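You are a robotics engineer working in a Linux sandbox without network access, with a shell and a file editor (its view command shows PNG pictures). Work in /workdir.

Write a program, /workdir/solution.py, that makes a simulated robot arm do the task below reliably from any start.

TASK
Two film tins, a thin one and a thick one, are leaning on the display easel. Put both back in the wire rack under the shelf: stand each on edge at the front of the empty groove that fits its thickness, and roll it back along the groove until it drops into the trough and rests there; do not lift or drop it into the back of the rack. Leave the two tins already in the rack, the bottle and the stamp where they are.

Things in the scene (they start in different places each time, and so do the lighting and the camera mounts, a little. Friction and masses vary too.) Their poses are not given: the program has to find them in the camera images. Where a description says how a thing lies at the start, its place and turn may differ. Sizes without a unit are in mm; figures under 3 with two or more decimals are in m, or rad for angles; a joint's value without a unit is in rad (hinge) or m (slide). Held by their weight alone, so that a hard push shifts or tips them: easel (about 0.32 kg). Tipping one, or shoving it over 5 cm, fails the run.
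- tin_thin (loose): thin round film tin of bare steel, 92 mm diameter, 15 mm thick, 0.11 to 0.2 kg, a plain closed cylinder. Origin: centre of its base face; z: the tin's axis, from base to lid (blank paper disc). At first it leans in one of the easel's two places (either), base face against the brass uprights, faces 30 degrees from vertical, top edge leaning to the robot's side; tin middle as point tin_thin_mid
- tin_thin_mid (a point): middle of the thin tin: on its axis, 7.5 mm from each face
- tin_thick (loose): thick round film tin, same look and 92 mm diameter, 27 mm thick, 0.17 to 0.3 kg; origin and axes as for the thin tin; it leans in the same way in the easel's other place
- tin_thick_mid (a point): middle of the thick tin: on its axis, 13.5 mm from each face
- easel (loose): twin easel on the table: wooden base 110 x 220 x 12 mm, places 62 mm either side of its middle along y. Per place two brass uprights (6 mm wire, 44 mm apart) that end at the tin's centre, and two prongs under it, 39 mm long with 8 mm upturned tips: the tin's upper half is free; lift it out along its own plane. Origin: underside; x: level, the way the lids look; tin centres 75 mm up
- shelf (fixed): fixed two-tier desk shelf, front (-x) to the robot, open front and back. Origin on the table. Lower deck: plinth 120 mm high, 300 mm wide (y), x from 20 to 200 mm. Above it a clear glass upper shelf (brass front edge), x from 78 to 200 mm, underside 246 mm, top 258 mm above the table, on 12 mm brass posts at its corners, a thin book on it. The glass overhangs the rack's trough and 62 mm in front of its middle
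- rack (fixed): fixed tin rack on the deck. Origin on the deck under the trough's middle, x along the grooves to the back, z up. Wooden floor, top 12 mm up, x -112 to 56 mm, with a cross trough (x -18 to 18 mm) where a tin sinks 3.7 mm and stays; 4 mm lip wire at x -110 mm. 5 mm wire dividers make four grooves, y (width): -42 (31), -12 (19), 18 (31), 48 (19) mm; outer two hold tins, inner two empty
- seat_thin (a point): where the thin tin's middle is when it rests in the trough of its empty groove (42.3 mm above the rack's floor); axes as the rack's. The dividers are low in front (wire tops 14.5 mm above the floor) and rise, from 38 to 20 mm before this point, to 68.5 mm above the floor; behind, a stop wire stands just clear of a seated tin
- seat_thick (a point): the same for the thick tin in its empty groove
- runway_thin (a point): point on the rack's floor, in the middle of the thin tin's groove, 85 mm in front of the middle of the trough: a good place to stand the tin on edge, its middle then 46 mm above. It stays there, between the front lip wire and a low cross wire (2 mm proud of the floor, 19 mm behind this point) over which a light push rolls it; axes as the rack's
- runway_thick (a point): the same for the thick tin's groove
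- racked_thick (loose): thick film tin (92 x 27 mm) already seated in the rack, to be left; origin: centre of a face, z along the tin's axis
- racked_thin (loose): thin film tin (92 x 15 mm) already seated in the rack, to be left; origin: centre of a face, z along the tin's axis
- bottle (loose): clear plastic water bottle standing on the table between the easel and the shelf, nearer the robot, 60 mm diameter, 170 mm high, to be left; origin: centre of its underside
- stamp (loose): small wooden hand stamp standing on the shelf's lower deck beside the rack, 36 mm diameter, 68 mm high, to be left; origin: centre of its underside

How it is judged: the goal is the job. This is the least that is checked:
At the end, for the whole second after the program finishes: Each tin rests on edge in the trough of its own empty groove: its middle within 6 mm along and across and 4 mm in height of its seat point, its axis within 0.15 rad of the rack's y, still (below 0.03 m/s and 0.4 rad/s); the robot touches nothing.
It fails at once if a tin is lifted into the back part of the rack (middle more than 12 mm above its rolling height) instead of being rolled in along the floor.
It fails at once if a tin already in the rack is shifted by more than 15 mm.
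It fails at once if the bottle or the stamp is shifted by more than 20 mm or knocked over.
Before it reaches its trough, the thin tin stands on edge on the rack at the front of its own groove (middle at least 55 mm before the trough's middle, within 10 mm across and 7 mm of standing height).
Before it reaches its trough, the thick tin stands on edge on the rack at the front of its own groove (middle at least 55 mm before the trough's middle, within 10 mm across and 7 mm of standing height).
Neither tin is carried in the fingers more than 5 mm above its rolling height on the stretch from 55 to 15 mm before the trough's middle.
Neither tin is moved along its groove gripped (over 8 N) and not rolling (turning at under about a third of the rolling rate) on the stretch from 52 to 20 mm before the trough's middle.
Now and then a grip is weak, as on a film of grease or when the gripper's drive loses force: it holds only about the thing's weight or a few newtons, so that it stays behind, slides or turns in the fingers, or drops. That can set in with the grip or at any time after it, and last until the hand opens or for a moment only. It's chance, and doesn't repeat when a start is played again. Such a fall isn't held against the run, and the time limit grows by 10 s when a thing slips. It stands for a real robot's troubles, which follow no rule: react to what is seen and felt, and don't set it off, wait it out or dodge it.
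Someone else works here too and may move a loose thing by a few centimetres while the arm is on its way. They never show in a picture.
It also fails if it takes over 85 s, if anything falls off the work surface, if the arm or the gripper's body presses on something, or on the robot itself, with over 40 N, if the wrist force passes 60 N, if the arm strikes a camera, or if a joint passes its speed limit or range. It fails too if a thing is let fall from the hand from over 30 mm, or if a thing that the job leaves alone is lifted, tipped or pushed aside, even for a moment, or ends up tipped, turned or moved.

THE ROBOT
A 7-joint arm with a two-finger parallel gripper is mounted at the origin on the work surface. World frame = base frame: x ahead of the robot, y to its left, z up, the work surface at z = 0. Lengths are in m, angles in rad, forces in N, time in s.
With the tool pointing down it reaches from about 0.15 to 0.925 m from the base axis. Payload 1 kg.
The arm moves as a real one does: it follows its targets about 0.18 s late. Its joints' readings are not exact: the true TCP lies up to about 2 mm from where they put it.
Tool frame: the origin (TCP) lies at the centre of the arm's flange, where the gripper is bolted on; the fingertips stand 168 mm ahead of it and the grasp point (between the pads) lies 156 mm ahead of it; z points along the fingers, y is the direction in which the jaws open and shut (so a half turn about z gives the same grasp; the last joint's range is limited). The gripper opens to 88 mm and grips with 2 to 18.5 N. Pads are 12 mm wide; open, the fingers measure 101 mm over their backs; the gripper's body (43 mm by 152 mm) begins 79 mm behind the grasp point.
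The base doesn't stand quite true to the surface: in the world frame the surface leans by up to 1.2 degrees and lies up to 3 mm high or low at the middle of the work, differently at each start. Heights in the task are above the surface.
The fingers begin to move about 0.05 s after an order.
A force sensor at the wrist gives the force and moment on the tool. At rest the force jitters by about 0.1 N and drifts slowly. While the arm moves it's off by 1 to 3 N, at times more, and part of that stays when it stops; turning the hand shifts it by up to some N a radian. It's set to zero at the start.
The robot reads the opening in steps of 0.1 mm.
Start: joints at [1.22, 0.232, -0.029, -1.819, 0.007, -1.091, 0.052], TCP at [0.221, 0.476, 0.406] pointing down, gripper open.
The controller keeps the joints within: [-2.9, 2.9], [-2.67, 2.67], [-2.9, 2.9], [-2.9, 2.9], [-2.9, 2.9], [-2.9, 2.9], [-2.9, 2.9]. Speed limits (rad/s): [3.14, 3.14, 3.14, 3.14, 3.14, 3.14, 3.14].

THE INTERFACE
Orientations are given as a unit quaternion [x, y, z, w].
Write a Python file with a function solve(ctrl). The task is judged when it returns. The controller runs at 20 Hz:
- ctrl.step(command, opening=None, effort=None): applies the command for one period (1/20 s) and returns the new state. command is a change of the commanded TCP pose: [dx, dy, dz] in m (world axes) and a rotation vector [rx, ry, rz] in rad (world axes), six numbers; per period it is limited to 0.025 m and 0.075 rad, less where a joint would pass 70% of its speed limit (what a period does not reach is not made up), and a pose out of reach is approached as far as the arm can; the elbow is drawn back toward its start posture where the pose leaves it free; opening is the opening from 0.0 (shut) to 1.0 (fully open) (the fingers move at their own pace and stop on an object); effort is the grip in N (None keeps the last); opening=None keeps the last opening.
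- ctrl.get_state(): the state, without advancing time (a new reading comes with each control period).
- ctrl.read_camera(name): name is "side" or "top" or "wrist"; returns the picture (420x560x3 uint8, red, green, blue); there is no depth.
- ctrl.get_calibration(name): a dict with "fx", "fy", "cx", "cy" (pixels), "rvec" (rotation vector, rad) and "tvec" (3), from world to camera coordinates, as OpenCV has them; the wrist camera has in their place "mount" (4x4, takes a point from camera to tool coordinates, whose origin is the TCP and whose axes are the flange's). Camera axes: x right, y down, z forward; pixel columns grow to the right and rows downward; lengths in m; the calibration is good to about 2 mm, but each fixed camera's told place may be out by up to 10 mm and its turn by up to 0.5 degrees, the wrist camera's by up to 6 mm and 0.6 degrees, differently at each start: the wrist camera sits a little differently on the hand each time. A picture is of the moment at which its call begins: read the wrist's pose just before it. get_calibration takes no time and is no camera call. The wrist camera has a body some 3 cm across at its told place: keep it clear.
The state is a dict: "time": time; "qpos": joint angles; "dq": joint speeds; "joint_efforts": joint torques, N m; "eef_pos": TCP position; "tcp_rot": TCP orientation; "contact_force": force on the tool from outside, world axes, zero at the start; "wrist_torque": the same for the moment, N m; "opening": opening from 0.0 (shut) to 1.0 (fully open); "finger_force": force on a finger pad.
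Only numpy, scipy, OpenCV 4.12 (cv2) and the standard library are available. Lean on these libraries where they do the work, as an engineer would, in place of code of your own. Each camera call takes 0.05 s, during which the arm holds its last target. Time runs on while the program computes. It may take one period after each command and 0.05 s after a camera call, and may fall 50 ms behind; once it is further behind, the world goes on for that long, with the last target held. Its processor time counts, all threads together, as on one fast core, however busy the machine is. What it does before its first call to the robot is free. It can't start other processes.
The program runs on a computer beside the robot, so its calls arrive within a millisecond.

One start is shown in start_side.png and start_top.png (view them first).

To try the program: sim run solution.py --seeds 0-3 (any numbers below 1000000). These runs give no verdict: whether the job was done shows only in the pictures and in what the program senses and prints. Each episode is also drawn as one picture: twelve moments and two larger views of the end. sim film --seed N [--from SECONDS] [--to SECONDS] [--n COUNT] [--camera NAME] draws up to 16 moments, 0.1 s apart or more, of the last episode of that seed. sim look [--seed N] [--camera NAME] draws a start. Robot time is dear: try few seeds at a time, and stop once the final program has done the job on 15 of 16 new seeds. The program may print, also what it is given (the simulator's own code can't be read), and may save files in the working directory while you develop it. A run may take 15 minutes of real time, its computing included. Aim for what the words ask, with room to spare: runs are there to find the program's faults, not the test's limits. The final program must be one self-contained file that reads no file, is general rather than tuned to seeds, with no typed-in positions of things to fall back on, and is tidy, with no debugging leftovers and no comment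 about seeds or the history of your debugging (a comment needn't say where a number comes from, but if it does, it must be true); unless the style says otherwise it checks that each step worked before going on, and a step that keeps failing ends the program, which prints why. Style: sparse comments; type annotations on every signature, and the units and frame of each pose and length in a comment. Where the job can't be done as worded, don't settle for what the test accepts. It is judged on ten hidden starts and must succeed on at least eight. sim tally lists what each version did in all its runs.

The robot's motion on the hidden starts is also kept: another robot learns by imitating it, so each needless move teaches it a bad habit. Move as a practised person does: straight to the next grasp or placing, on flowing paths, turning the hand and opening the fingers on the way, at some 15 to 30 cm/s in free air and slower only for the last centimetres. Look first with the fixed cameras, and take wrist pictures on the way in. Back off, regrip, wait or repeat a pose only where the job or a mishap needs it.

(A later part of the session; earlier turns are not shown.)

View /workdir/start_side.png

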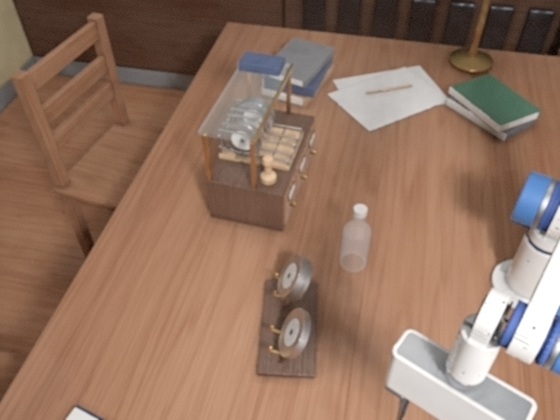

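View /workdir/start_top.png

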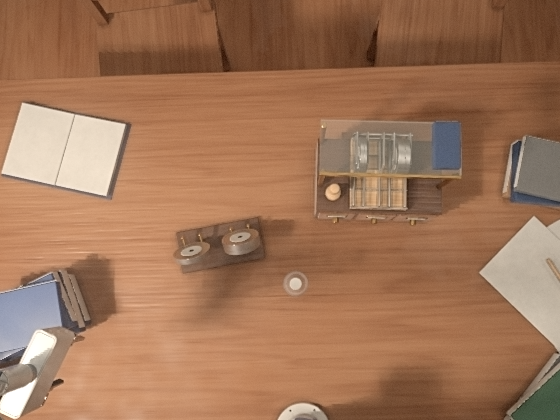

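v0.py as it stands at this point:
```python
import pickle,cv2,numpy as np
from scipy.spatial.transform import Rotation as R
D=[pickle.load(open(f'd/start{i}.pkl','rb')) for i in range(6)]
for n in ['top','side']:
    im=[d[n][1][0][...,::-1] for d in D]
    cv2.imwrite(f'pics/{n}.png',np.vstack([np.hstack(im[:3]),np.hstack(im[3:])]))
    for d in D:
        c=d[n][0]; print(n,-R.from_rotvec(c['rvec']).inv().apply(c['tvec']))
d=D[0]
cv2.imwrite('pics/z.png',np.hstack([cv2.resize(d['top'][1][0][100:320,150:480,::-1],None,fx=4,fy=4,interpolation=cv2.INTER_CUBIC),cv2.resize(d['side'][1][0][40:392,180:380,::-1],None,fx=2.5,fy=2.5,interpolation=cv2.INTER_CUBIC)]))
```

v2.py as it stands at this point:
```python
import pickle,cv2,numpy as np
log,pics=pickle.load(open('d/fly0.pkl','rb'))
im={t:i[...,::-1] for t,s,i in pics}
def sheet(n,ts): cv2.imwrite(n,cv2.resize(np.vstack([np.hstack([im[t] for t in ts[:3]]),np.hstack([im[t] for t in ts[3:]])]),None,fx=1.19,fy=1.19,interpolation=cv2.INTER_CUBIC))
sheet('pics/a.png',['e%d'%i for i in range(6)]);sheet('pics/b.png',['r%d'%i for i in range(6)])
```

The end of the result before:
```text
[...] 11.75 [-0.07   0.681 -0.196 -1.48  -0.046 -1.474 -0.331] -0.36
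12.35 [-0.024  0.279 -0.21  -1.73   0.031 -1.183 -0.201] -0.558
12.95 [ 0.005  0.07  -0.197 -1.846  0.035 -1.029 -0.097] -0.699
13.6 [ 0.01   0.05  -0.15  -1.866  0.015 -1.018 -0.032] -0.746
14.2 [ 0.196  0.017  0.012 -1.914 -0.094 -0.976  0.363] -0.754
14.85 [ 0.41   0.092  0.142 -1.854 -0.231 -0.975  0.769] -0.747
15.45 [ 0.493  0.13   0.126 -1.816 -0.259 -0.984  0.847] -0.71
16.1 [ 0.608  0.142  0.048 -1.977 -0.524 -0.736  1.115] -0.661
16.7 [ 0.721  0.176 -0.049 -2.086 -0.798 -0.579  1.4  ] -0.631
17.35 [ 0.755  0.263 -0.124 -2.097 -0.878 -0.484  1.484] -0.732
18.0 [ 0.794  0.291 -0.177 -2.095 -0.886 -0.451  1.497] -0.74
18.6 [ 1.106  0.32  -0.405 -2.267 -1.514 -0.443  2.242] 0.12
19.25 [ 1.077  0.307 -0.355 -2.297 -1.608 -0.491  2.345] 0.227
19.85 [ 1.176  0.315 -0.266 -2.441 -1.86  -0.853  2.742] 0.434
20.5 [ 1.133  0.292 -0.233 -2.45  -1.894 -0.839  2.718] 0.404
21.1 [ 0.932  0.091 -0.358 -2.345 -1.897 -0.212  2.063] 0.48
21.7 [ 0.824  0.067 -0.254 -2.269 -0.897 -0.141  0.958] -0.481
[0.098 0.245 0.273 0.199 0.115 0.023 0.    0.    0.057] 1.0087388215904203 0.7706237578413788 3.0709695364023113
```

```bash
cd /workdir; cat > kin.py <<'E'
import numpy as np,cv2
from scipy.spatial.transform import Rotation as R
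AX=np.array([[0,0,1],[0,1,0],[0,0,1],[0,-1,0],[0,0,1],[0,-1,0],[0,0,1.]]);L=np.array([[0,.0644,.22976],[0,0,.5207],[0,-.0603,0],[0,0,.4585],[0,-.0351,0],[0,0,.1193],[0,0,0]])
q0=np.array([1.22, 0.232, -0.029, -1.819, 0.007, -1.091, 0.052])
def fk(q):
    p=np.zeros(3);M=np.eye(3);o=[];a=[]
    for i in range(7):
        o.append(p);a.append(M@AX[i]);M=M@cv2.Rodrigues(AX[i]*q[i])[0];p=p+M@L[i]
    return p,M@np.diag([-1,-1,1]),np.r_[np.cross(a,p-np.array(o)).T,np.array(a).T]
def ik(q,p,M,k=.02,W=np.array([0,0,1,0,0,0,0.])):
    for it in range(3):
        a,B,J=fk(q);e=np.r_[p-a,cv2.Rodrigues(M@B.T)[0].ravel()];Ji=J.T@np.linalg.inv(J@J.T+1e-5*np.eye(6))
        q=q+Ji@e+(it==0)*k*(np.eye(7)-Ji@J)@(W*(q0-q))
    return q
if __name__=='__main__':
    import pickle
    from scipy.optimize import least_squares
    log,pics=pickle.load(open('d/fly0.pkl','rb'));log=log[:385]
    Q=np.array([l[2]['qpos'] for l in log])
    def run(W):
        q=q0;o=[]
        for l in log: q=ik(q,l[0],R.from_quat(l[1]).as_matrix(),1,W);o.append(q)
        return (np.array(o)[:-3]-Q[3:]).ravel()
    r=least_squares(run,np.full(7,.01),max_nfev=15,diff_step=1e-4);print(r.x.round(4),r.fun.std(),abs(r.fun).max())
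E
python3 kin.py
```

```text
[0.0003 0.0203 0.0318 0.0247 0.0293 0.0242 0.0001] 0.009585623021644273 0.07369793085428133
```

```bash
cd /workdir; cat > part1.py <<'E'
"""Take two film tins off the easel, stand each in its groove and roll it into the trough.

Lengths are in m, angles in rad, forces in N, times in s, picture positions in px.
A pose is a 4x4 matrix from a body's frame to the world frame, unless a comment says otherwise.
Rack frame: on the rack's floor at the middle of the trough, x to the back, z up.
Easel frame: middle of its underside, x the way the lids look, z up.
Tin frame: middle of the tin, z along its axis. Tool frame: the flange, z along the fingers.
Hand frame: the tool's axes, at the grasp point.
"""
from dataclasses import dataclass
from itertools import product
from typing import Any, Callable, NamedTuple, Optional, Sequence

import cv2
import numpy as np
from numpy.typing import ArrayLike
from scipy.ndimage import gaussian_filter1d
from scipy.optimize import least_squares
from scipy.spatial.transform import Rotation, Slerp

cv2.setNumThreads(1)
Array = np.ndarray
X, Y, Z = np.eye(3)

# Tins (m)
RADIUS = 0.046
LABEL_RADIUS = 0.026
THICKNESS = {"thin": 0.015, "thick": 0.027}

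# Easel (m, rad, easel frame); BACKREST is the centre of a leaning tin's base face, y aside
LEAN = np.radians(30)
PLACES = (-0.062, 0.062)
BACKREST = np.array([-0.022, 0.0, 0.075])

# Rack (m, rack frame), and the height of its floor above the table
GROOVE_Y = {"thin": -0.012, "thick": 0.018}
DIVIDERS_Y = (-0.060, -0.024, 0.0, 0.036, 0.060)
RUNWAY_X = -0.085
FLOOR_HEIGHT = 0.132

# Gripper (m, tool frame)
GRASP_Z = 0.156
TIP_Z = 0.168
PAD_Z = (0.1195, 0.167)
PAD_HALF = 0.006
FULL_GAP = 0.088

# Picture channels
BRIGHT, STEEL, BRASS = range(3)


class Failure(Exception):
    """A step that cannot be completed."""


# ---------------------------------------------------------------- geometry

def pose(position: ArrayLike = (0, 0, 0), rotvec: ArrayLike = (0, 0, 0)) -> Array:
    out = np.eye(4)
    out[:3, :3] = cv2.Rodrigues(np.asarray(rotvec, float))[0]
    out[:3, 3] = position
    return out


def apply(frame: Array, points: ArrayLike) -> Array:
    return np.asarray(points) @ frame[:3, :3].T + frame[:3, 3]


def inv(frame: Array) -> Array:
    return np.linalg.inv(frame)


def unit(vectors: Array) -> Array:
    return vectors / (np.linalg.norm(vectors, axis=-1, keepdims=True) + 1e-12)


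def difference(goal: Array, start: Array) -> Array:
    """Shift (m) and rotation vector (rad) from one pose to another, in the parent's axes."""
    turn = Rotation.from_matrix(goal[:3, :3] @ start[:3, :3].T).as_rotvec()
    return np.r_[goal[:3, 3] - start[:3, 3], turn]


def moved(start: Array, change: Array) -> Array:
    """The pose whose difference from start is change."""
    out = pose(start[:3, 3] + change[:3], change[3:])
    out[:3, :3] = out[:3, :3] @ start[:3, :3]
    return out


def shifted(start: Array, shift: ArrayLike) -> Array:
    return pose(shift) @ start


def leaning_tin(place: float, kind: str) -> Array:
    """Pose in the easel frame of a tin in the place at y = place (m)."""
    base_face = pose(BACKREST + place * Y, (np.pi / 2 - LEAN) * Y)
    return base_face @ pose(THICKNESS[kind] / 2 * Z)


# ---------------------------------------------------------------- edge models
# A model maps the camera's position (m, body frame) to the edges seen from there. An edge is a
# row: point (m), tangent, direction in which its channel rises (all body frame), channel.

Model = Callable[[Array], Array]


def edge_rows(points: Array, tangent: ArrayLike, rising: ArrayLike, channel: int) -> Array:
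    return np.column_stack([*np.broadcast_arrays(points, tangent, rising),
                            np.full(len(points), channel)])


def line(start: ArrayLike, end: ArrayLike, count: int, rising: Array, channel: int) -> Array:
    points = np.linspace(start, end, count)
    return edge_rows(points, unit(points[-1] - points[0]), rising, channel)


def wire(start: ArrayLike, end: ArrayLike, count: int, radius: float, eye: Array,
         channel: int = STEEL) -> Array:
    points = np.linspace(start, end, count)
    along = unit(points[-1] - points[0])
    across = unit(np.cross(along, points - eye))
    return np.vstack([edge_rows(points + side * radius * across, along, -side * across, channel)
                      for side in (-1, 1)])


def ring(count: int) -> Array:
    angle = (np.arange(count) + 0.5) * 2 * np.pi / count
    return np.column_stack([np.cos(angle), np.sin(angle), np.zeros(count)])


def placed(frame: Array, edges: Array) -> Array:
    turn = frame[:3, :3].T
    return np.column_stack([apply(frame, edges[:, :3]), edges[:, 3:6] @ turn,
                            edges[:, 6:9] @ turn, edges[:, 9]])


def tin_edges(eye: Array, kind: str, label: bool = False) -> Array:
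    half = THICKNESS[kind] / 2
    spokes = ring(36)
    rim_seen = spokes @ eye > RADIUS
    parts = []
    for side in (-1, 1):
        outline = spokes[rim_seen != (side * eye[2] > half)]
        points = RADIUS * outline + side * half * Z
        parts.append(edge_rows(points, np.cross(Z, outline), -unit(points), STEEL))
    distance = np.hypot(*eye[:2])
    if distance > 2 * RADIUS:
        for side in (-1, 1):
            angle = np.arctan2(eye[1], eye[0]) + side * np.arccos(RADIUS / distance)
            limb = RADIUS * np.array([np.cos(angle), np.sin(angle), 0])
            parts.append(line(limb - 0.6 * half * Z, limb + 0.6 * half * Z, 5, -unit(limb), STEEL))
    if label and unit(eye - half * Z)[2] > 0.2:
        spokes = ring(24)
        parts.append(edge_rows(LABEL_RADIUS * spokes + half * Z, np.cross(Z, spokes), -spokes, BRIGHT))
    return np.vstack(parts)


def behind_tin(points: Array, eye: Array, kind: str) -> Array:
    """Which points the tin hides from the eye (m, tin frame)."""
    rays = eye - points
    half = THICKNESS[kind] / 2 + 0.002
    faces = np.sort((np.array([[-half], [half]]) - points[:, 2]) / (rays[:, 2] + 1e-12), axis=0)
    nearest = -np.sum(points[:, :2] * rays[:, :2], axis=1) / np.sum(rays[:, :2] ** 2, axis=1)
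    along = np.clip(nearest, np.maximum(faces[0], 0), faces[1])
    miss = np.linalg.norm(points[:, :2] + along[:, None] * rays[:, :2], axis=1)
    return (along >= 0) & (miss < RADIUS + 0.003)


def easel_model(stock: dict[float, str]) -> Model:
    """The easel with the given kind of tin in each place (y in m, easel frame)."""
    base = np.vstack(
        [line((s * 0.055, -0.1, 0.011), (s * 0.055, 0.1, 0.011), 16, s * X, BRIGHT) for s in (-1, 1)]
        + [line((-0.048, s * 0.11, 0.011), (0.048, s * 0.11, 0.011), 9, s * Y, BRIGHT) for s in (-1, 1)])
    tins = [(leaning_tin(place, kind), kind) for place, kind in stock.items()]

    def edges(eye: Array) -> Array:
        parts = [placed(tin, tin_edges(apply(inv(tin), eye), kind, True)) for tin, kind in tins] + [base]
        for own, (tin, kind) in enumerate(tins):
            local = inv(tin)
            parts = [part if index == own
                     else part[~behind_tin(apply(local, part[:, :3]), apply(local, eye), kind)]
                     for index, part in enumerate(parts)]
        return np.vstack(parts)

    return edges


def rack_model(eye: Array) -> Array:
    parts = [wire((-0.103, y, 0.012), (-0.050, y, 0.012), 7, 0.0025, eye) for y in DIVIDERS_Y]
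    parts += [wire((-0.012, 0, 0.066), (0.040, 0, 0.066), 6, 0.0025, eye),
              wire((-0.110, -0.054, 0.004), (-0.110, 0.054, 0.004), 10, 0.002, eye),
              wire((-0.066, -0.054, 0.0005), (-0.066, 0.054, 0.0005), 10, 0.0015, eye)]
    return np.vstack(parts)


def shelf_model(eye: Array) -> Array:
    """Broad outlines around the rack (rack frame), which tell one groove from the next."""
    parts = [line((-0.108, s * 0.066, 0), (-0.055, s * 0.066, 0), 12, -s * Y, BRIGHT) for s in (-1, 1)]
    parts += [line((-0.120, s * 0.080, -0.012), (-0.120, s * 0.130, -0.012), 6, -X, BRIGHT) for s in (-1, 1)]
    parts += [line((-0.030, s * 0.061, 0.066), (0.040, s * 0.061, 0.066), 8, -s * Y, STEEL) for s in (-1, 1)]
    parts += [line((-0.059, -0.120, 0.126), (-0.059, 0.120, 0.126), 20, X, STEEL),
              wire((-0.062, -0.130, 0.121), (-0.062, 0.130, 0.121), 12, 0.005, eye, BRASS)]
    return np.vstack(parts)


def pad_edges(gap: float) -> Array:
    """Outline of the dark pads with the fingers wide apart (m, tool frame)."""
    heel, toe = PAD_Z
    parts = []
    for side in (-1, 1):
        y = side * gap / 2
        parts += [line((-PAD_HALF, y, heel + 0.003), (-PAD_HALF, y, toe - 0.003), 16, -X, BRIGHT),
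                  line((-0.004, y, toe), (0.001, y, toe), 4, Z, BRIGHT),
                  line((-PAD_HALF, y + side * 0.0007, heel), (-PAD_HALF, y + side * 0.0016, heel),
                       4, -X, BRIGHT)]
    return np.vstack(parts)


# ---------------------------------------------------------------- pictures

class Fit(NamedTuple):
    pose: Array
    support: float  # share of the model's visible edges found in the picture


class View:
    """One picture, with the camera's pose."""

    def __init__(self, picture: Array, calibration: dict[str, Any], camera: Array) -> None:
        self.camera = camera
        self.focal = np.array([calibration["fx"], calibration["fy"]])
        self.centre = np.array([calibration["cx"], calibration["cy"]])
        red, green, blue = cv2.split(cv2.GaussianBlur(picture.astype(np.float32), (0, 0), 0.7) + 12)
        total = red + green + blue
        self.channels = cv2.merge([red / red.mean(), 5 * (blue - red) / total,
                                   5 * (2 * green - red - blue) / total])
        self.clear = np.zeros(picture.shape[:2], np.uint8)
        self.clear[3:-3, 3:-3] = 1

    def project(self, points: Array) -> Array:
        """World points (m) to px."""
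        local = apply(inv(self.camera), points)
        return local[..., :2] / np.maximum(local[..., 2:], 0.01) * self.focal + self.centre

    def on_level(self, pixel: ArrayLike, height: float) -> Array:
        """The world point (m) at the given height that a pixel shows."""
        ray = self.camera[:3, :3] @ np.r_[(pixel - self.centre) / self.focal, 1]
        return self.camera[:3, 3] + ray * (height - self.camera[2, 3]) / ray[2]

    def hide(self, points: Array) -> None:
        """Ignore what lies behind the hull of these world points (m)."""
        hull = cv2.convexHull(self.project(points).round().astype(np.int32))
        cv2.fillConvexPoly(self.clear, hull, 0)
        cv2.polylines(self.clear, [hull], True, 0, 6)

    def outline(self, model: Model, body: Array) -> tuple[Array, Array, Array, Array]:
        """Edge points (m, body frame), their pixels, rising directions in the picture, channels."""
        eye = apply(inv(body), self.camera[:3, 3])
        edges = model(eye)
        points, tangents = edges[:, :3], edges[:, 3:6]
        sign = np.sign(np.sum(np.cross(points - eye, tangents) * edges[:, 6:9], axis=1))
        pixels = self.project(apply(body, points))
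        along = unit(self.project(apply(body, points + 1e-4 * tangents)) - pixels)
        return points, pixels, along[:, ::-1] * [-1, 1] * sign[:, None], edges[:, 9].astype(int)

    def slopes(self, blur: float) -> Array:
        """Saturated gradients at half resolution, smoothed by blur (px): channel, row, column, xy."""
        small = cv2.pyrDown(self.channels)
        across, down = (cv2.Sobel(small, -1, *order, scale=1 / 8) for order in ((1, 0), (0, 1)))
        weight = self.clear[::2, ::2, None] / np.sqrt(across ** 2 + down ** 2 + 0.06 ** 2)
        fields = [cv2.GaussianBlur(field * weight, (0, 0), blur / 2) for field in (across, down)]
        return np.ascontiguousarray(np.stack(fields, axis=-1).transpose(2, 0, 1, 3))

    def search(self, model: Model, guess: Array, reach: float, step: float,
               yaws: Sequence[float]) -> Array:
        """Best pose on a level grid (m, rad) around a guess."""
        scale = self.focal[0] / np.linalg.norm(guess[:3, 3] - self.camera[:3, 3])
        slopes = self.slopes(max(0.5 * step * scale, 0.5))
        rows, columns = slopes.shape[1:3]
        ticks = np.arange(-round(reach / step), round(reach / step) + 1) * step
        shifts = np.array(list(product(ticks, ticks, [0.0])))
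        offsets = (shifts @ self.camera[:3, :3]).T.astype(np.float32)
        best = (-np.inf, guess)
        for yaw in yaws:
            body = moved(guess, np.r_[0, 0, 0, yaw * Z])
            points, _, normals, channel = self.outline(model, body)
            x, y, z = apply(inv(self.camera) @ body, points).T.astype(np.float32)[:, None] + offsets[..., None]
            column = np.clip((x / z * self.focal[0] + self.centre[0] + 1) / 2, 0, columns - 1).astype(int)
            row = np.clip((y / z * self.focal[1] + self.centre[1] + 1) / 2, 0, rows - 1).astype(int)
            found = slopes.reshape(-1, 2).take((channel * rows + row) * columns + column, axis=0)
            scores = np.einsum("spk,pk->s", found, normals.astype(np.float32))
            if scores.max() > best[0]:
                best = (scores.max(), shifted(body, shifts[scores.argmax()]))
        return best[1]

    def match(self, model: Model, body: Array, span: int) -> tuple[Array, Array, Array, Array, int]:
        """Nearest strong edge within span (px) of each visible model edge.

        Returns model points (m, body frame), normals, found pixels, offsets (px), visible count.
        """
        points, pixels, normals, channel = self.outline(model, body)
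        index = np.arange(len(points))
        ticks = np.arange(-span - 1, span + 1.1, 0.5)
        probes = (pixels[:, None] + ticks[:, None] * normals[:, None]).astype(np.float32)
        profile = cv2.remap(self.channels, probes, None, cv2.INTER_CUBIC,
                            borderMode=cv2.BORDER_REPLICATE)[index, :, channel]
        visible = cv2.remap(self.clear, probes, None, cv2.INTER_NEAREST)[:, len(ticks) // 2] > 0
        slope = profile[:, 2:] - profile[:, :-2]
        inner, ticks = slope[:, 1:-1], ticks[2:-2]
        peaks = (inner >= slope[:, :-2]) & (inner > slope[:, 2:]) & (inner > 0.025)
        pick = np.argmax(peaks * inner / (1 + (ticks / span) ** 2), axis=1)
        before, top, after = (slope[index, pick + k] for k in range(3))
        offset = ticks[pick] + 0.25 * (after - before) / np.maximum(2 * top - before - after, 1e-6)
        ok = visible & peaks[index, pick]
        found = pixels + offset[:, None] * normals
        return points[ok], normals[ok], found[ok], offset[ok], int(visible.sum())

    def refine(self, model: Model, guess: Array, spread: ArrayLike,
               spans: Sequence[int] = (6, 4, 2)) -> Fit:
        """Fit a model's edges; spread (m, rad, body axes) is how far off the guess may be."""
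        change = np.zeros(6)

        def body(change: Array) -> Array:
            return guess @ pose(*np.reshape(change * spread, (2, 3)))

        def misfit(change: Array, points: Array, normals: Array, found: Array, soft: float) -> Array:
            error = np.sum((self.project(apply(body(change), points)) - found) * normals, axis=1)
            return np.r_[np.sign(error) * soft * np.sqrt(np.log1p((error / soft) ** 2)), change]

        for span in spans:
            matches = self.match(model, body(change), span)[:3]
            change = least_squares(misfit, change, args=(*matches, 0.35 * span), ftol=1e-2,
                                   x_scale=10.0, max_nfev=6).x
        offsets, visible = self.match(model, body(change), 2)[3:]
        return Fit(body(change), float(np.sum(np.abs(offsets) < 1.3)) / max(visible, 20))
E
cat > viz.py <<'E'
import pickle,time,cv2,numpy as np
np.set_printoptions(suppress=True,precision=2,linewidth=170)
from part1 import *
def tool(s): return pose(s['eef_pos'],Rotation.from_quat(s['tcp_rot']).as_rotvec())
def draw(im,v,items,k=3,box=None):
    a=cv2.resize(im[...,::-1],None,fx=k,fy=k,interpolation=cv2.INTER_CUBIC)
    for m,b in items:
        _,px,n,ch=v.outline(m,b)
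        for p,nn,c in zip(px,n,ch):
            p=(p+.5)*k-.5; cv2.circle(a,tuple(int(x) for x in p.round()),1 if k<3 else 2,[(0,255,0),(0,0,255),(255,0,0)][c],-1)
    return a if box is None else a[box[1]*k:box[3]*k,box[0]*k:box[2]*k]
def sheet(name,ims,n):
    ims=list(ims)+[np.zeros_like(ims[0])]*(-len(ims)%n)
    cv2.imwrite(name,np.vstack([np.hstack(ims[i:i+n]) for i in range(0,len(ims),n)]))
def vec(T): return difference(T,np.eye(4))*1e3
E
cat > t1.py <<'E'
from viz import *
import part1
D=[pickle.load(open(f'd/start{i}.pkl','rb')) for i in range(30)]
ims=[];M=[]
for d in D:
    c,im=d['wrist'][0],d['wrist'][1][0];t=time.process_time();v=View(im,c,c['mount']);m=lambda e:pad_edges(.088)
    g=v.search(m,np.eye(4),.008,.001,[0]);f=v.refine(m,g,[.004]*3+[1e-5]*3,(10,5,2));M.append(vec(f.pose));print(vec(f.pose)[:3],round(f.support,2),round(time.process_time()-t,3))
    ims.append(draw(im,v,[(m,f.pose)],3,(170,250,500,380)))
print(np.mean(M,0),np.std(M,0));sheet('pics/a.png',ims[:6],2)
log,pics=pickle.load(open('d/fly0.pkl','rb'));mount=pose(-M[0][:3]/1e3)@c['mount'];ims=[]
for tag,s,im in pics:
    t=time.process_time();v=View(im,c,tool(s)@mount)
    if tag[0]=='e':
        m=easel_model({-.062:'thick',.062:'thin'});g=v.search(m,pose([.5,-.17,0],.1*Z),.04,.004,[-.06,0,.06])
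    elif tag[0]=='r':
        m=rack_model;g=v.search(shelf_model,pose([.633,.241,.132],-.11*Z),.03,.003,[-.03,0,.03])
    else: continue
    f=v.refine(m,g,[.005,.005,.005,.01,.01,.05]);print(tag,vec(g)[:2],vec(f.pose),round(f.support,2),round(time.process_time()-t,3))
    if tag in('e1','e3','e4','r1','r2','r3'):ims.append(draw(im,v,[(m,f.pose)]+[(shelf_model,f.pose)]*(tag[0]=='r'),2,(150,30,480,390)))
sheet('pics/b.png',ims,3)
E
OMP_NUM_THREADS=1 python3 t1.py
```

View /workdir/pics/a.png

View /workdir/pics/b.png

```text
[-1.    2.91 -3.25] 1.0 0.031
[-0.25 -2.99 -2.56] 1.0 0.024
[-2.58  1.64 -1.36] 0.92 0.02
[ 2.48  1.07 -4.09] 1.0 0.021
[3.24 1.15 2.95] 1.0 0.022
[6.   2.32 0.73] 0.94 0.02
[ 2.04  2.87 -5.87] 1.0 0.024
[ 2.07 -0.61 -3.05] 1.0 0.023
[ 0.41 -1.3  -3.48] 0.92 0.024
[ 1.94  3.36 -3.33] 1.0 0.021
[-1.43 -2.72  1.25] 1.0 0.02
[-2.67  2.57 -0.33] 0.9 0.023
[ 3.94  0.53 -5.2 ] 1.0 0.024
[ 1.79  3.91 -4.68] 0.92 0.022
[-0.7   2.39 -2.49] 1.0 0.021
[ 2.9  -4.39 -5.06] 1.0 0.023
[-1.18 -0.13 -5.12] 0.92 0.023
[ 5.37 -0.2  -6.14] 0.92 0.021
[-1.54  1.76 -5.69] 0.98 0.023
[ 0.28 -2.25 -2.06] 0.92 0.02
[ 2.31  1.26 -3.82] 1.0 0.021
[ 3.9   1.09 -3.49] 0.92 0.02
[0.06 1.79 0.08] 1.0 0.02
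[ 0.52  1.35 -2.01] 0.67 0.02
[ 6.52 -3.49  0.47] 1.0 0.02
[-0.49 -2.58 -2.17] 1.0 0.019
[-2.72 -0.35 -3.18] 1.0 0.021
[2.25 4.41 0.02] 0.92 0.021
[ 4.48 -1.73  0.3 ] 0.96 0.021
[-1.08  1.65 -4.38] 1.0 0.018
[ 1.23  0.51 -2.57 -0.   -0.    0.  ] [2.54 2.28 2.33 0.   0.   0.  ]
e0 [ 508. -186.] [ 506.4  -186.27   -2.73   -9.52   17.18  116.57] 0.87 0.022
e1 [ 508. -186.] [ 507.01 -184.47   -1.59    4.5    27.01  118.75] 0.74 0.022
e2 [ 508. -182.] [ 510.76 -184.49   -3.35    6.37   14.16  113.57] 0.6 0.02
e3 [ 508. -186.] [ 507.17 -184.47    2.21   -9.81    8.67   99.89] 0.42 0.02
e4 [ 508. -182.] [ 506.47 -181.24   -2.95    0.2     1.23  124.32] 0.68 0.022
e5 [ 508. -182.] [ 506.7  -179.49    0.36   20.11   -3.58  115.57] 0.68 0.023
r0m [630. 247.] [ 624.11  240.23  136.6    16.17    4.29 -116.41] 0.86 0.022
r0 [630. 238.] [ 625.8   240.14  136.67    5.51    0.79 -111.58] 0.67 0.02
r1 [633. 238.] [ 626.64  239.01  137.44    2.17   -0.6  -110.83] 0.84 0.021
r2 [630. 235.] [ 626.99  238.53  136.56    2.88    2.54 -111.23] 0.68 0.02
r3 [624. 241.] [ 621.4   240.08  136.98    1.94    2.07 -109.86] 0.5 0.019
r4 [642. 238.] [ 639.84  239.01  137.94   -0.34    0.13 -103.57] 0.59 0.02
r5 [633. 238.] [ 626.71  238.61  138.22   -0.3     1.01 -112.83] 0.84 0.019
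```

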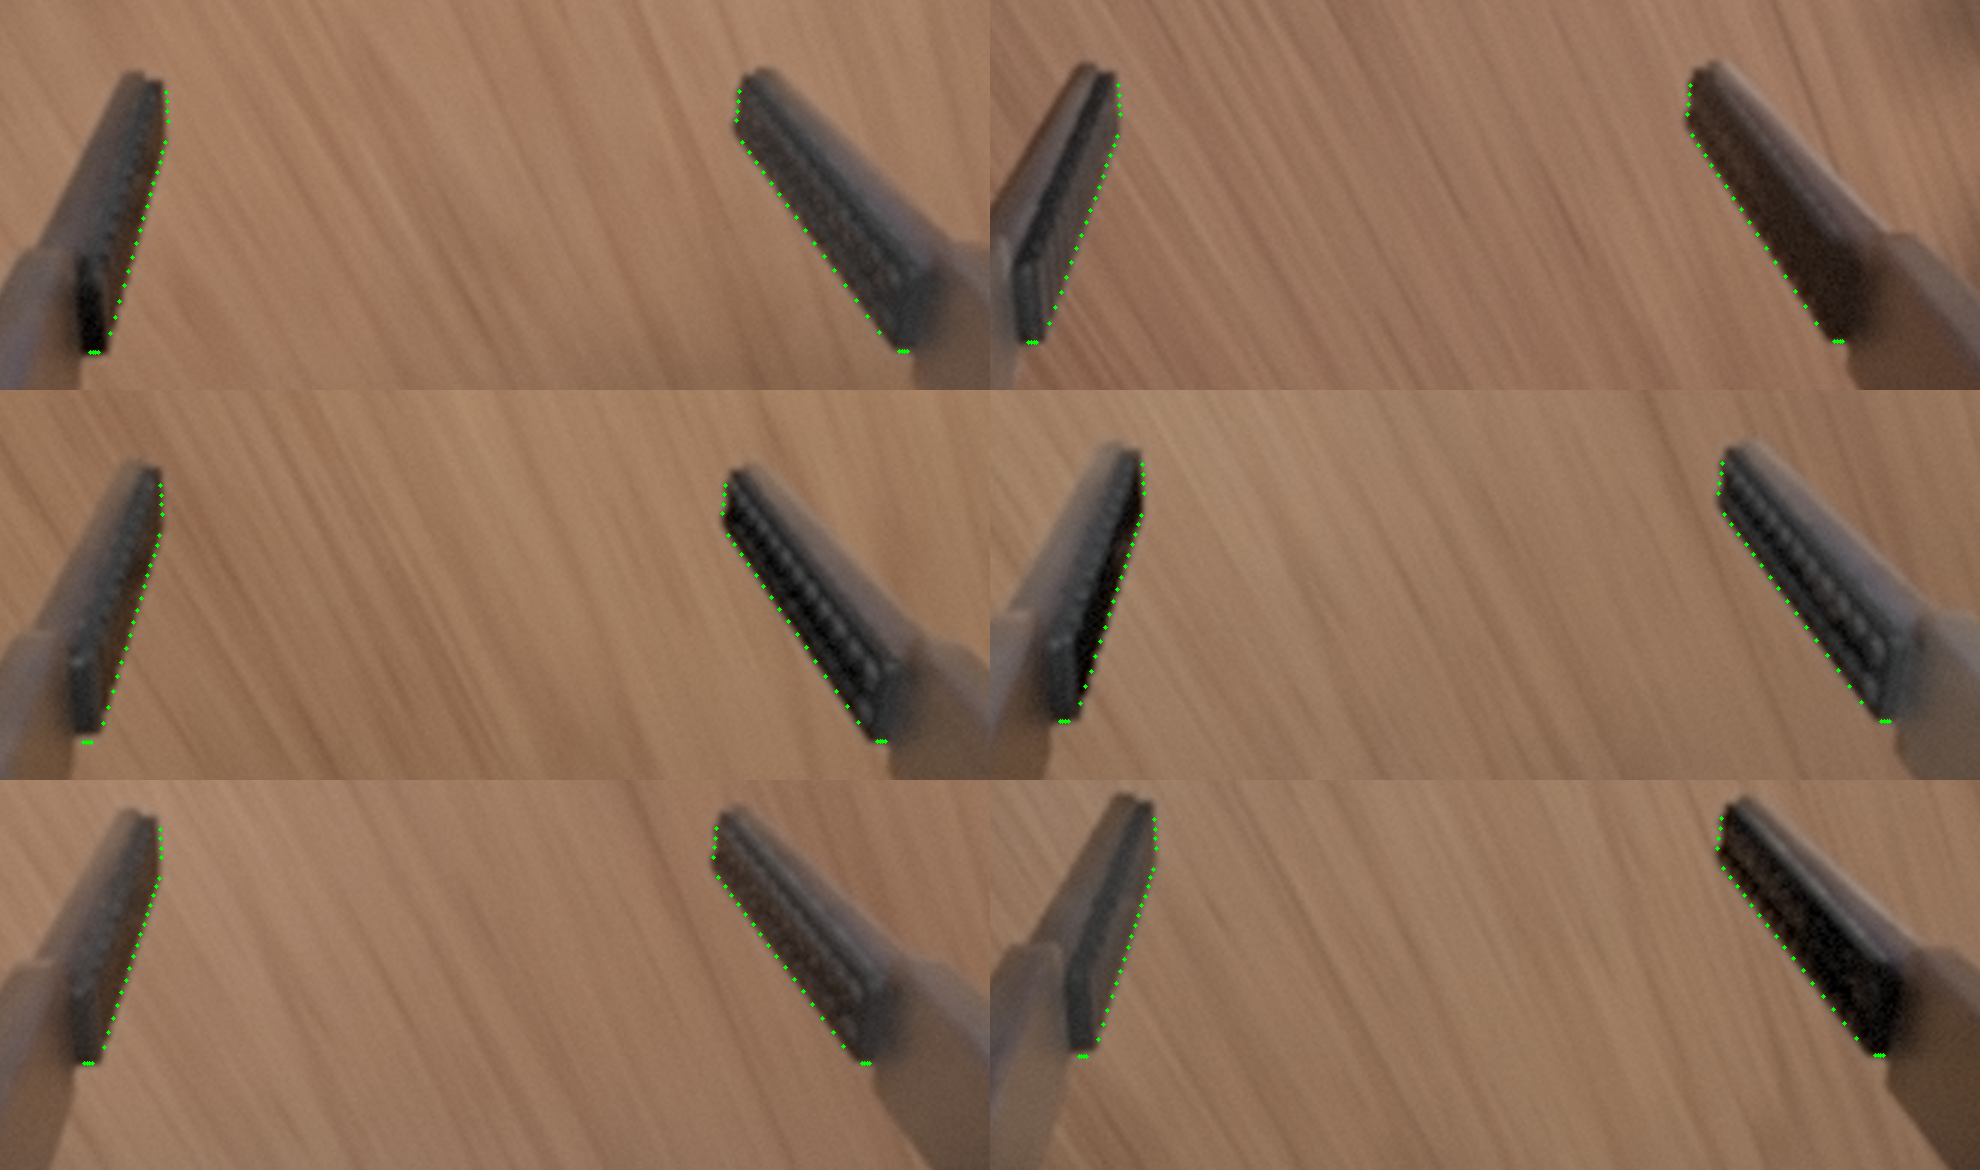

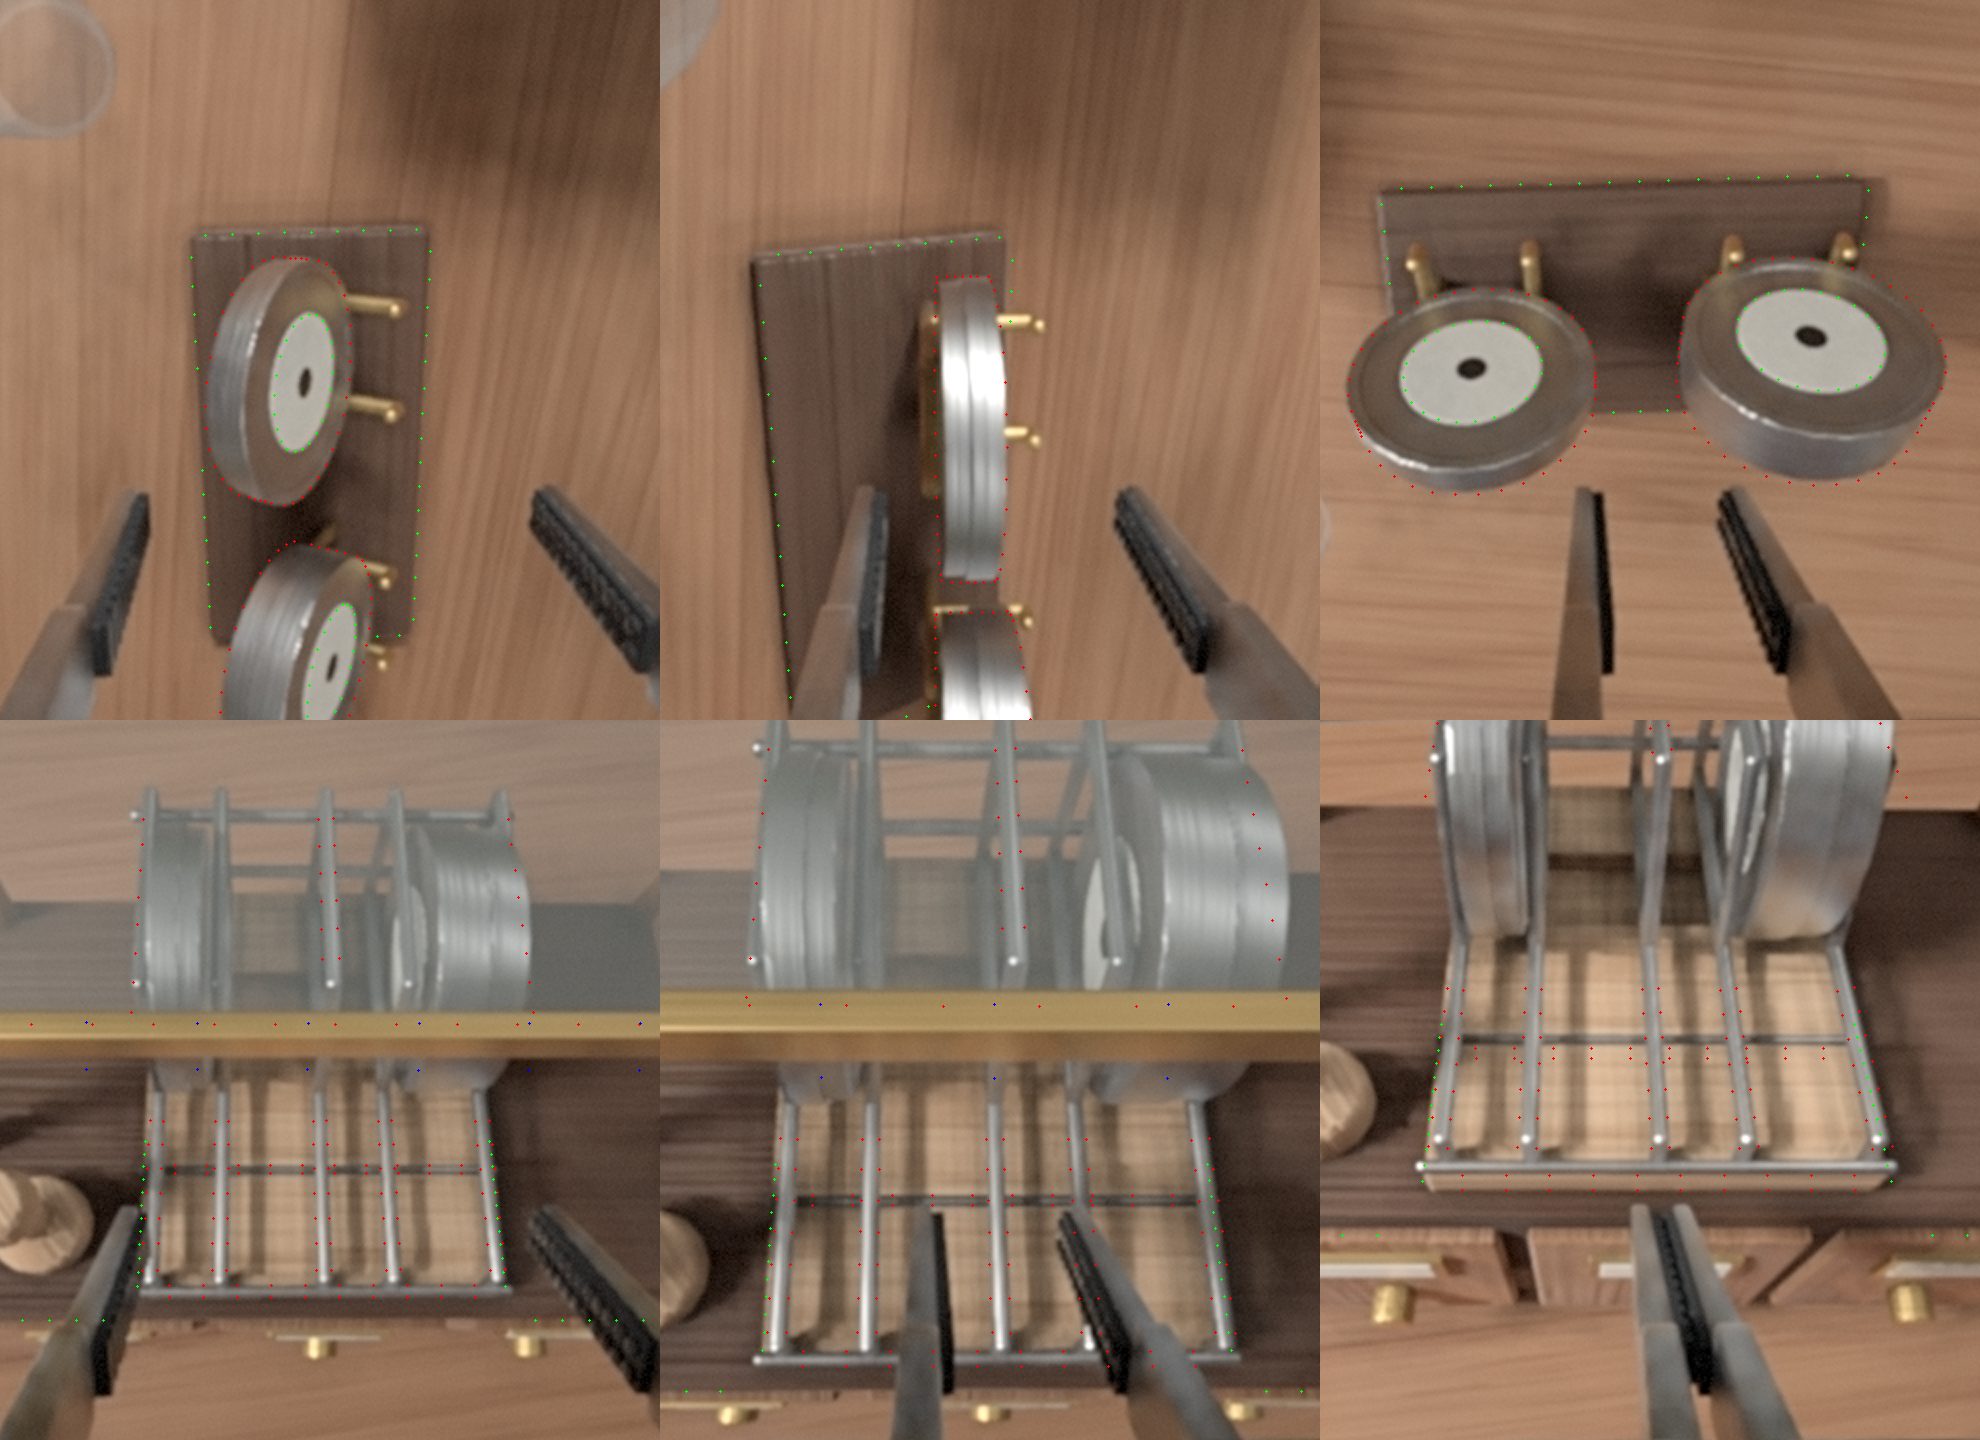

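```bash
cd /workdir; cat > t2.py <<'E'
from viz import *
import part1
d=pickle.load(open(f'd/start0.pkl','rb'));c=d['wrist'][0]
log,pics=pickle.load(open('d/fly0.pkl','rb'));pics=[p for p in pics if p[0]!='t']+[('p',d['s'],d['wrist'][1][0]),('p',d['s'],d['wrist'][1][1])]
names='bx bz lr lz lipz crossz heel toe gap tinr half basex basey'.split()
g=dict(zip(names,[-.022,.075,.026,0,.004,.0005,.1195,.167,.089,.046,0,.055,.11]))
def model(tag,g):
    # rows + tag for parameter sensitivities
    return {'e':easel_model({-.062:'thick',.062:'thin'}),'r':rack_model,'p':lambda e:pad_edges(.089)}[tag[0]]
def sens(tag,P):
    S=np.zeros((len(P),3,len(names)));I=names.index
    if tag[0]=='e':
        tin=P[:,2]>.02;S[tin,0,I('bx')]=1;S[tin,2,I('bz')]=1
        for pl,k in {-.062:'thick',.062:'thin'}.items():
            T=leaning_tin(pl,k);L=apply(inv(T),P);r=np.hypot(L[:,0],L[:,1]);rad=(L*[1,1,0]/r[:,None])@T[:3,:3].T
            a=tin&(r<.03);S[a,:,I('lr')]=rad[a];S[a,:,I('lz')]=T[:3,2]
            a=tin&(abs(r-.046)<.001);S[a,:,I('tinr')]=rad[a];S[a,:,I('half')]=np.sign(L[a,2:])*T[:3,2]
        a=~tin&(abs(P[:,0])>.054);S[a,0,I('basex')]=np.sign(P[a,0]);a=~tin&(abs(P[:,1])>.109);S[a,1,I('basey')]=np.sign(P[a,1])
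    if tag[0]=='r':
        S[P[:,0]<-.105,2,I('lipz')]=1;S[(P[:,0]>-.1)&(P[:,2]<.005),2,I('crossz')]=1
    if tag[0]=='p':
        S[abs(P[:,2]-.1195)<1e-5,2,I('heel')]=1;S[abs(P[:,2]-.167)<1e-5,2,I('toe')]=1;S[:,1,I('gap')]=np.sign(P[:,1])/2
    return S
V=[View(im,c,np.eye(4)) for t,s,im in pics]
x=np.zeros(18+len(names));x[:3]=[1,-2.9,3.2]
def setup(x,i):
    x=x/1e3;t,s,_=pics[i];M=moved(c['mount'],x[:6]);V[i].camera=tool(s)@M
    return {'e':moved(pose([.507,-.183,-.002],.118*Z),x[6:12]),'r':moved(pose([.6265,.239,.137],-.111*Z),x[12:18]),'p':tool(s)}[t[0]]
for span in (6,4,3,2,2):
    ms=[]
    for i,p in enumerate(pics):
        b=setup(x,i);m=V[i].match(model(p[0],g),b,span);ms.append(m[:3]+(sens(p[0],m[0]),))
    def res(x,cat=True):
        o=[]
        for i,(P,N,F,S) in enumerate(ms):
            b=setup(x,i);o.append(((V[i].project(apply(b,P+S@x[18:]/1e3))-F)*N).sum(1))
        return np.concatenate(o+[x[18:]/3]) if cat else o
    x=least_squares(res,x,loss='cauchy',f_scale=span*.35).x
print(x[:6],x[6:12],x[12:18]);print({n:round(g[n]*1e3+v,2) for n,v in zip(names,x[18:].tolist())});print([(p[0],round(float(r.std()),2)) for p,r in zip(pics,res(x,False))])
# brass bar: rays of its edges in rack x-z
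for i,p in enumerate(pics):
    if p[0] in('r0','r1','r2','r4'):
        b=setup(x,i);col=V[i].channels[:,270:290,2].mean(1);k=np.where(col>(col.max()+0)/2.5)[0];C=inv(b)@V[i].camera;o=[]
        for v,z in((k[0]-.5,.126),(k[-1]+.5,.114)):
            r=C[:3,:3]@[0,(v-c['cy'])/c['fy'],1];o.append((round(1e3*(C[0,3]+r[0]*(z-C[2,3])/r[2]),1),round(r[0]/r[2],2)))
        print(p[0],np.array(o).ravel())
E
OMP_NUM_THREADS=1 python3 t2.py
```

```text
[ 2.59 -3.38  1.43 -8.64  3.25  9.15] [  0.76   1.45  -1.45  11.44 -27.25  -8.05] [  0.8   -1.39   1.54  11.85  17.08 -11.47]
{'bx': -21.66, 'bz': 76.55, 'lr': 25.96, 'lz': 2.82, 'lipz': 2.63, 'crossz': 1.0, 'heel': 119.29, 'toe': 167.14, 'gap': 89.63, 'tinr': 45.95, 'half': 0.52, 'basex': 55.53, 'basey': 109.32}
[('e0', 1.04), ('e1', 1.0), ('e2', 0.9), ('e3', 1.23), ('e4', 0.96), ('e5', 0.96), ('r0m', 0.62), ('r0', 0.57), ('r1', 0.73), ('r2', 0.86), ('r3', 0.95), ('r4', 0.9), ('r5', 0.78), ('p', 0.69), ('p', 0.73)]
r0 [-57.9   -0.13 -62.7   -0.1 ]
r1 [-58.4   -0.47 -60.2   -0.42]
r2 [ -58.4    -0.51 -119.9     0.21]
r4 [  -1.1    -5.14 -261.6    -0.3 ]
```

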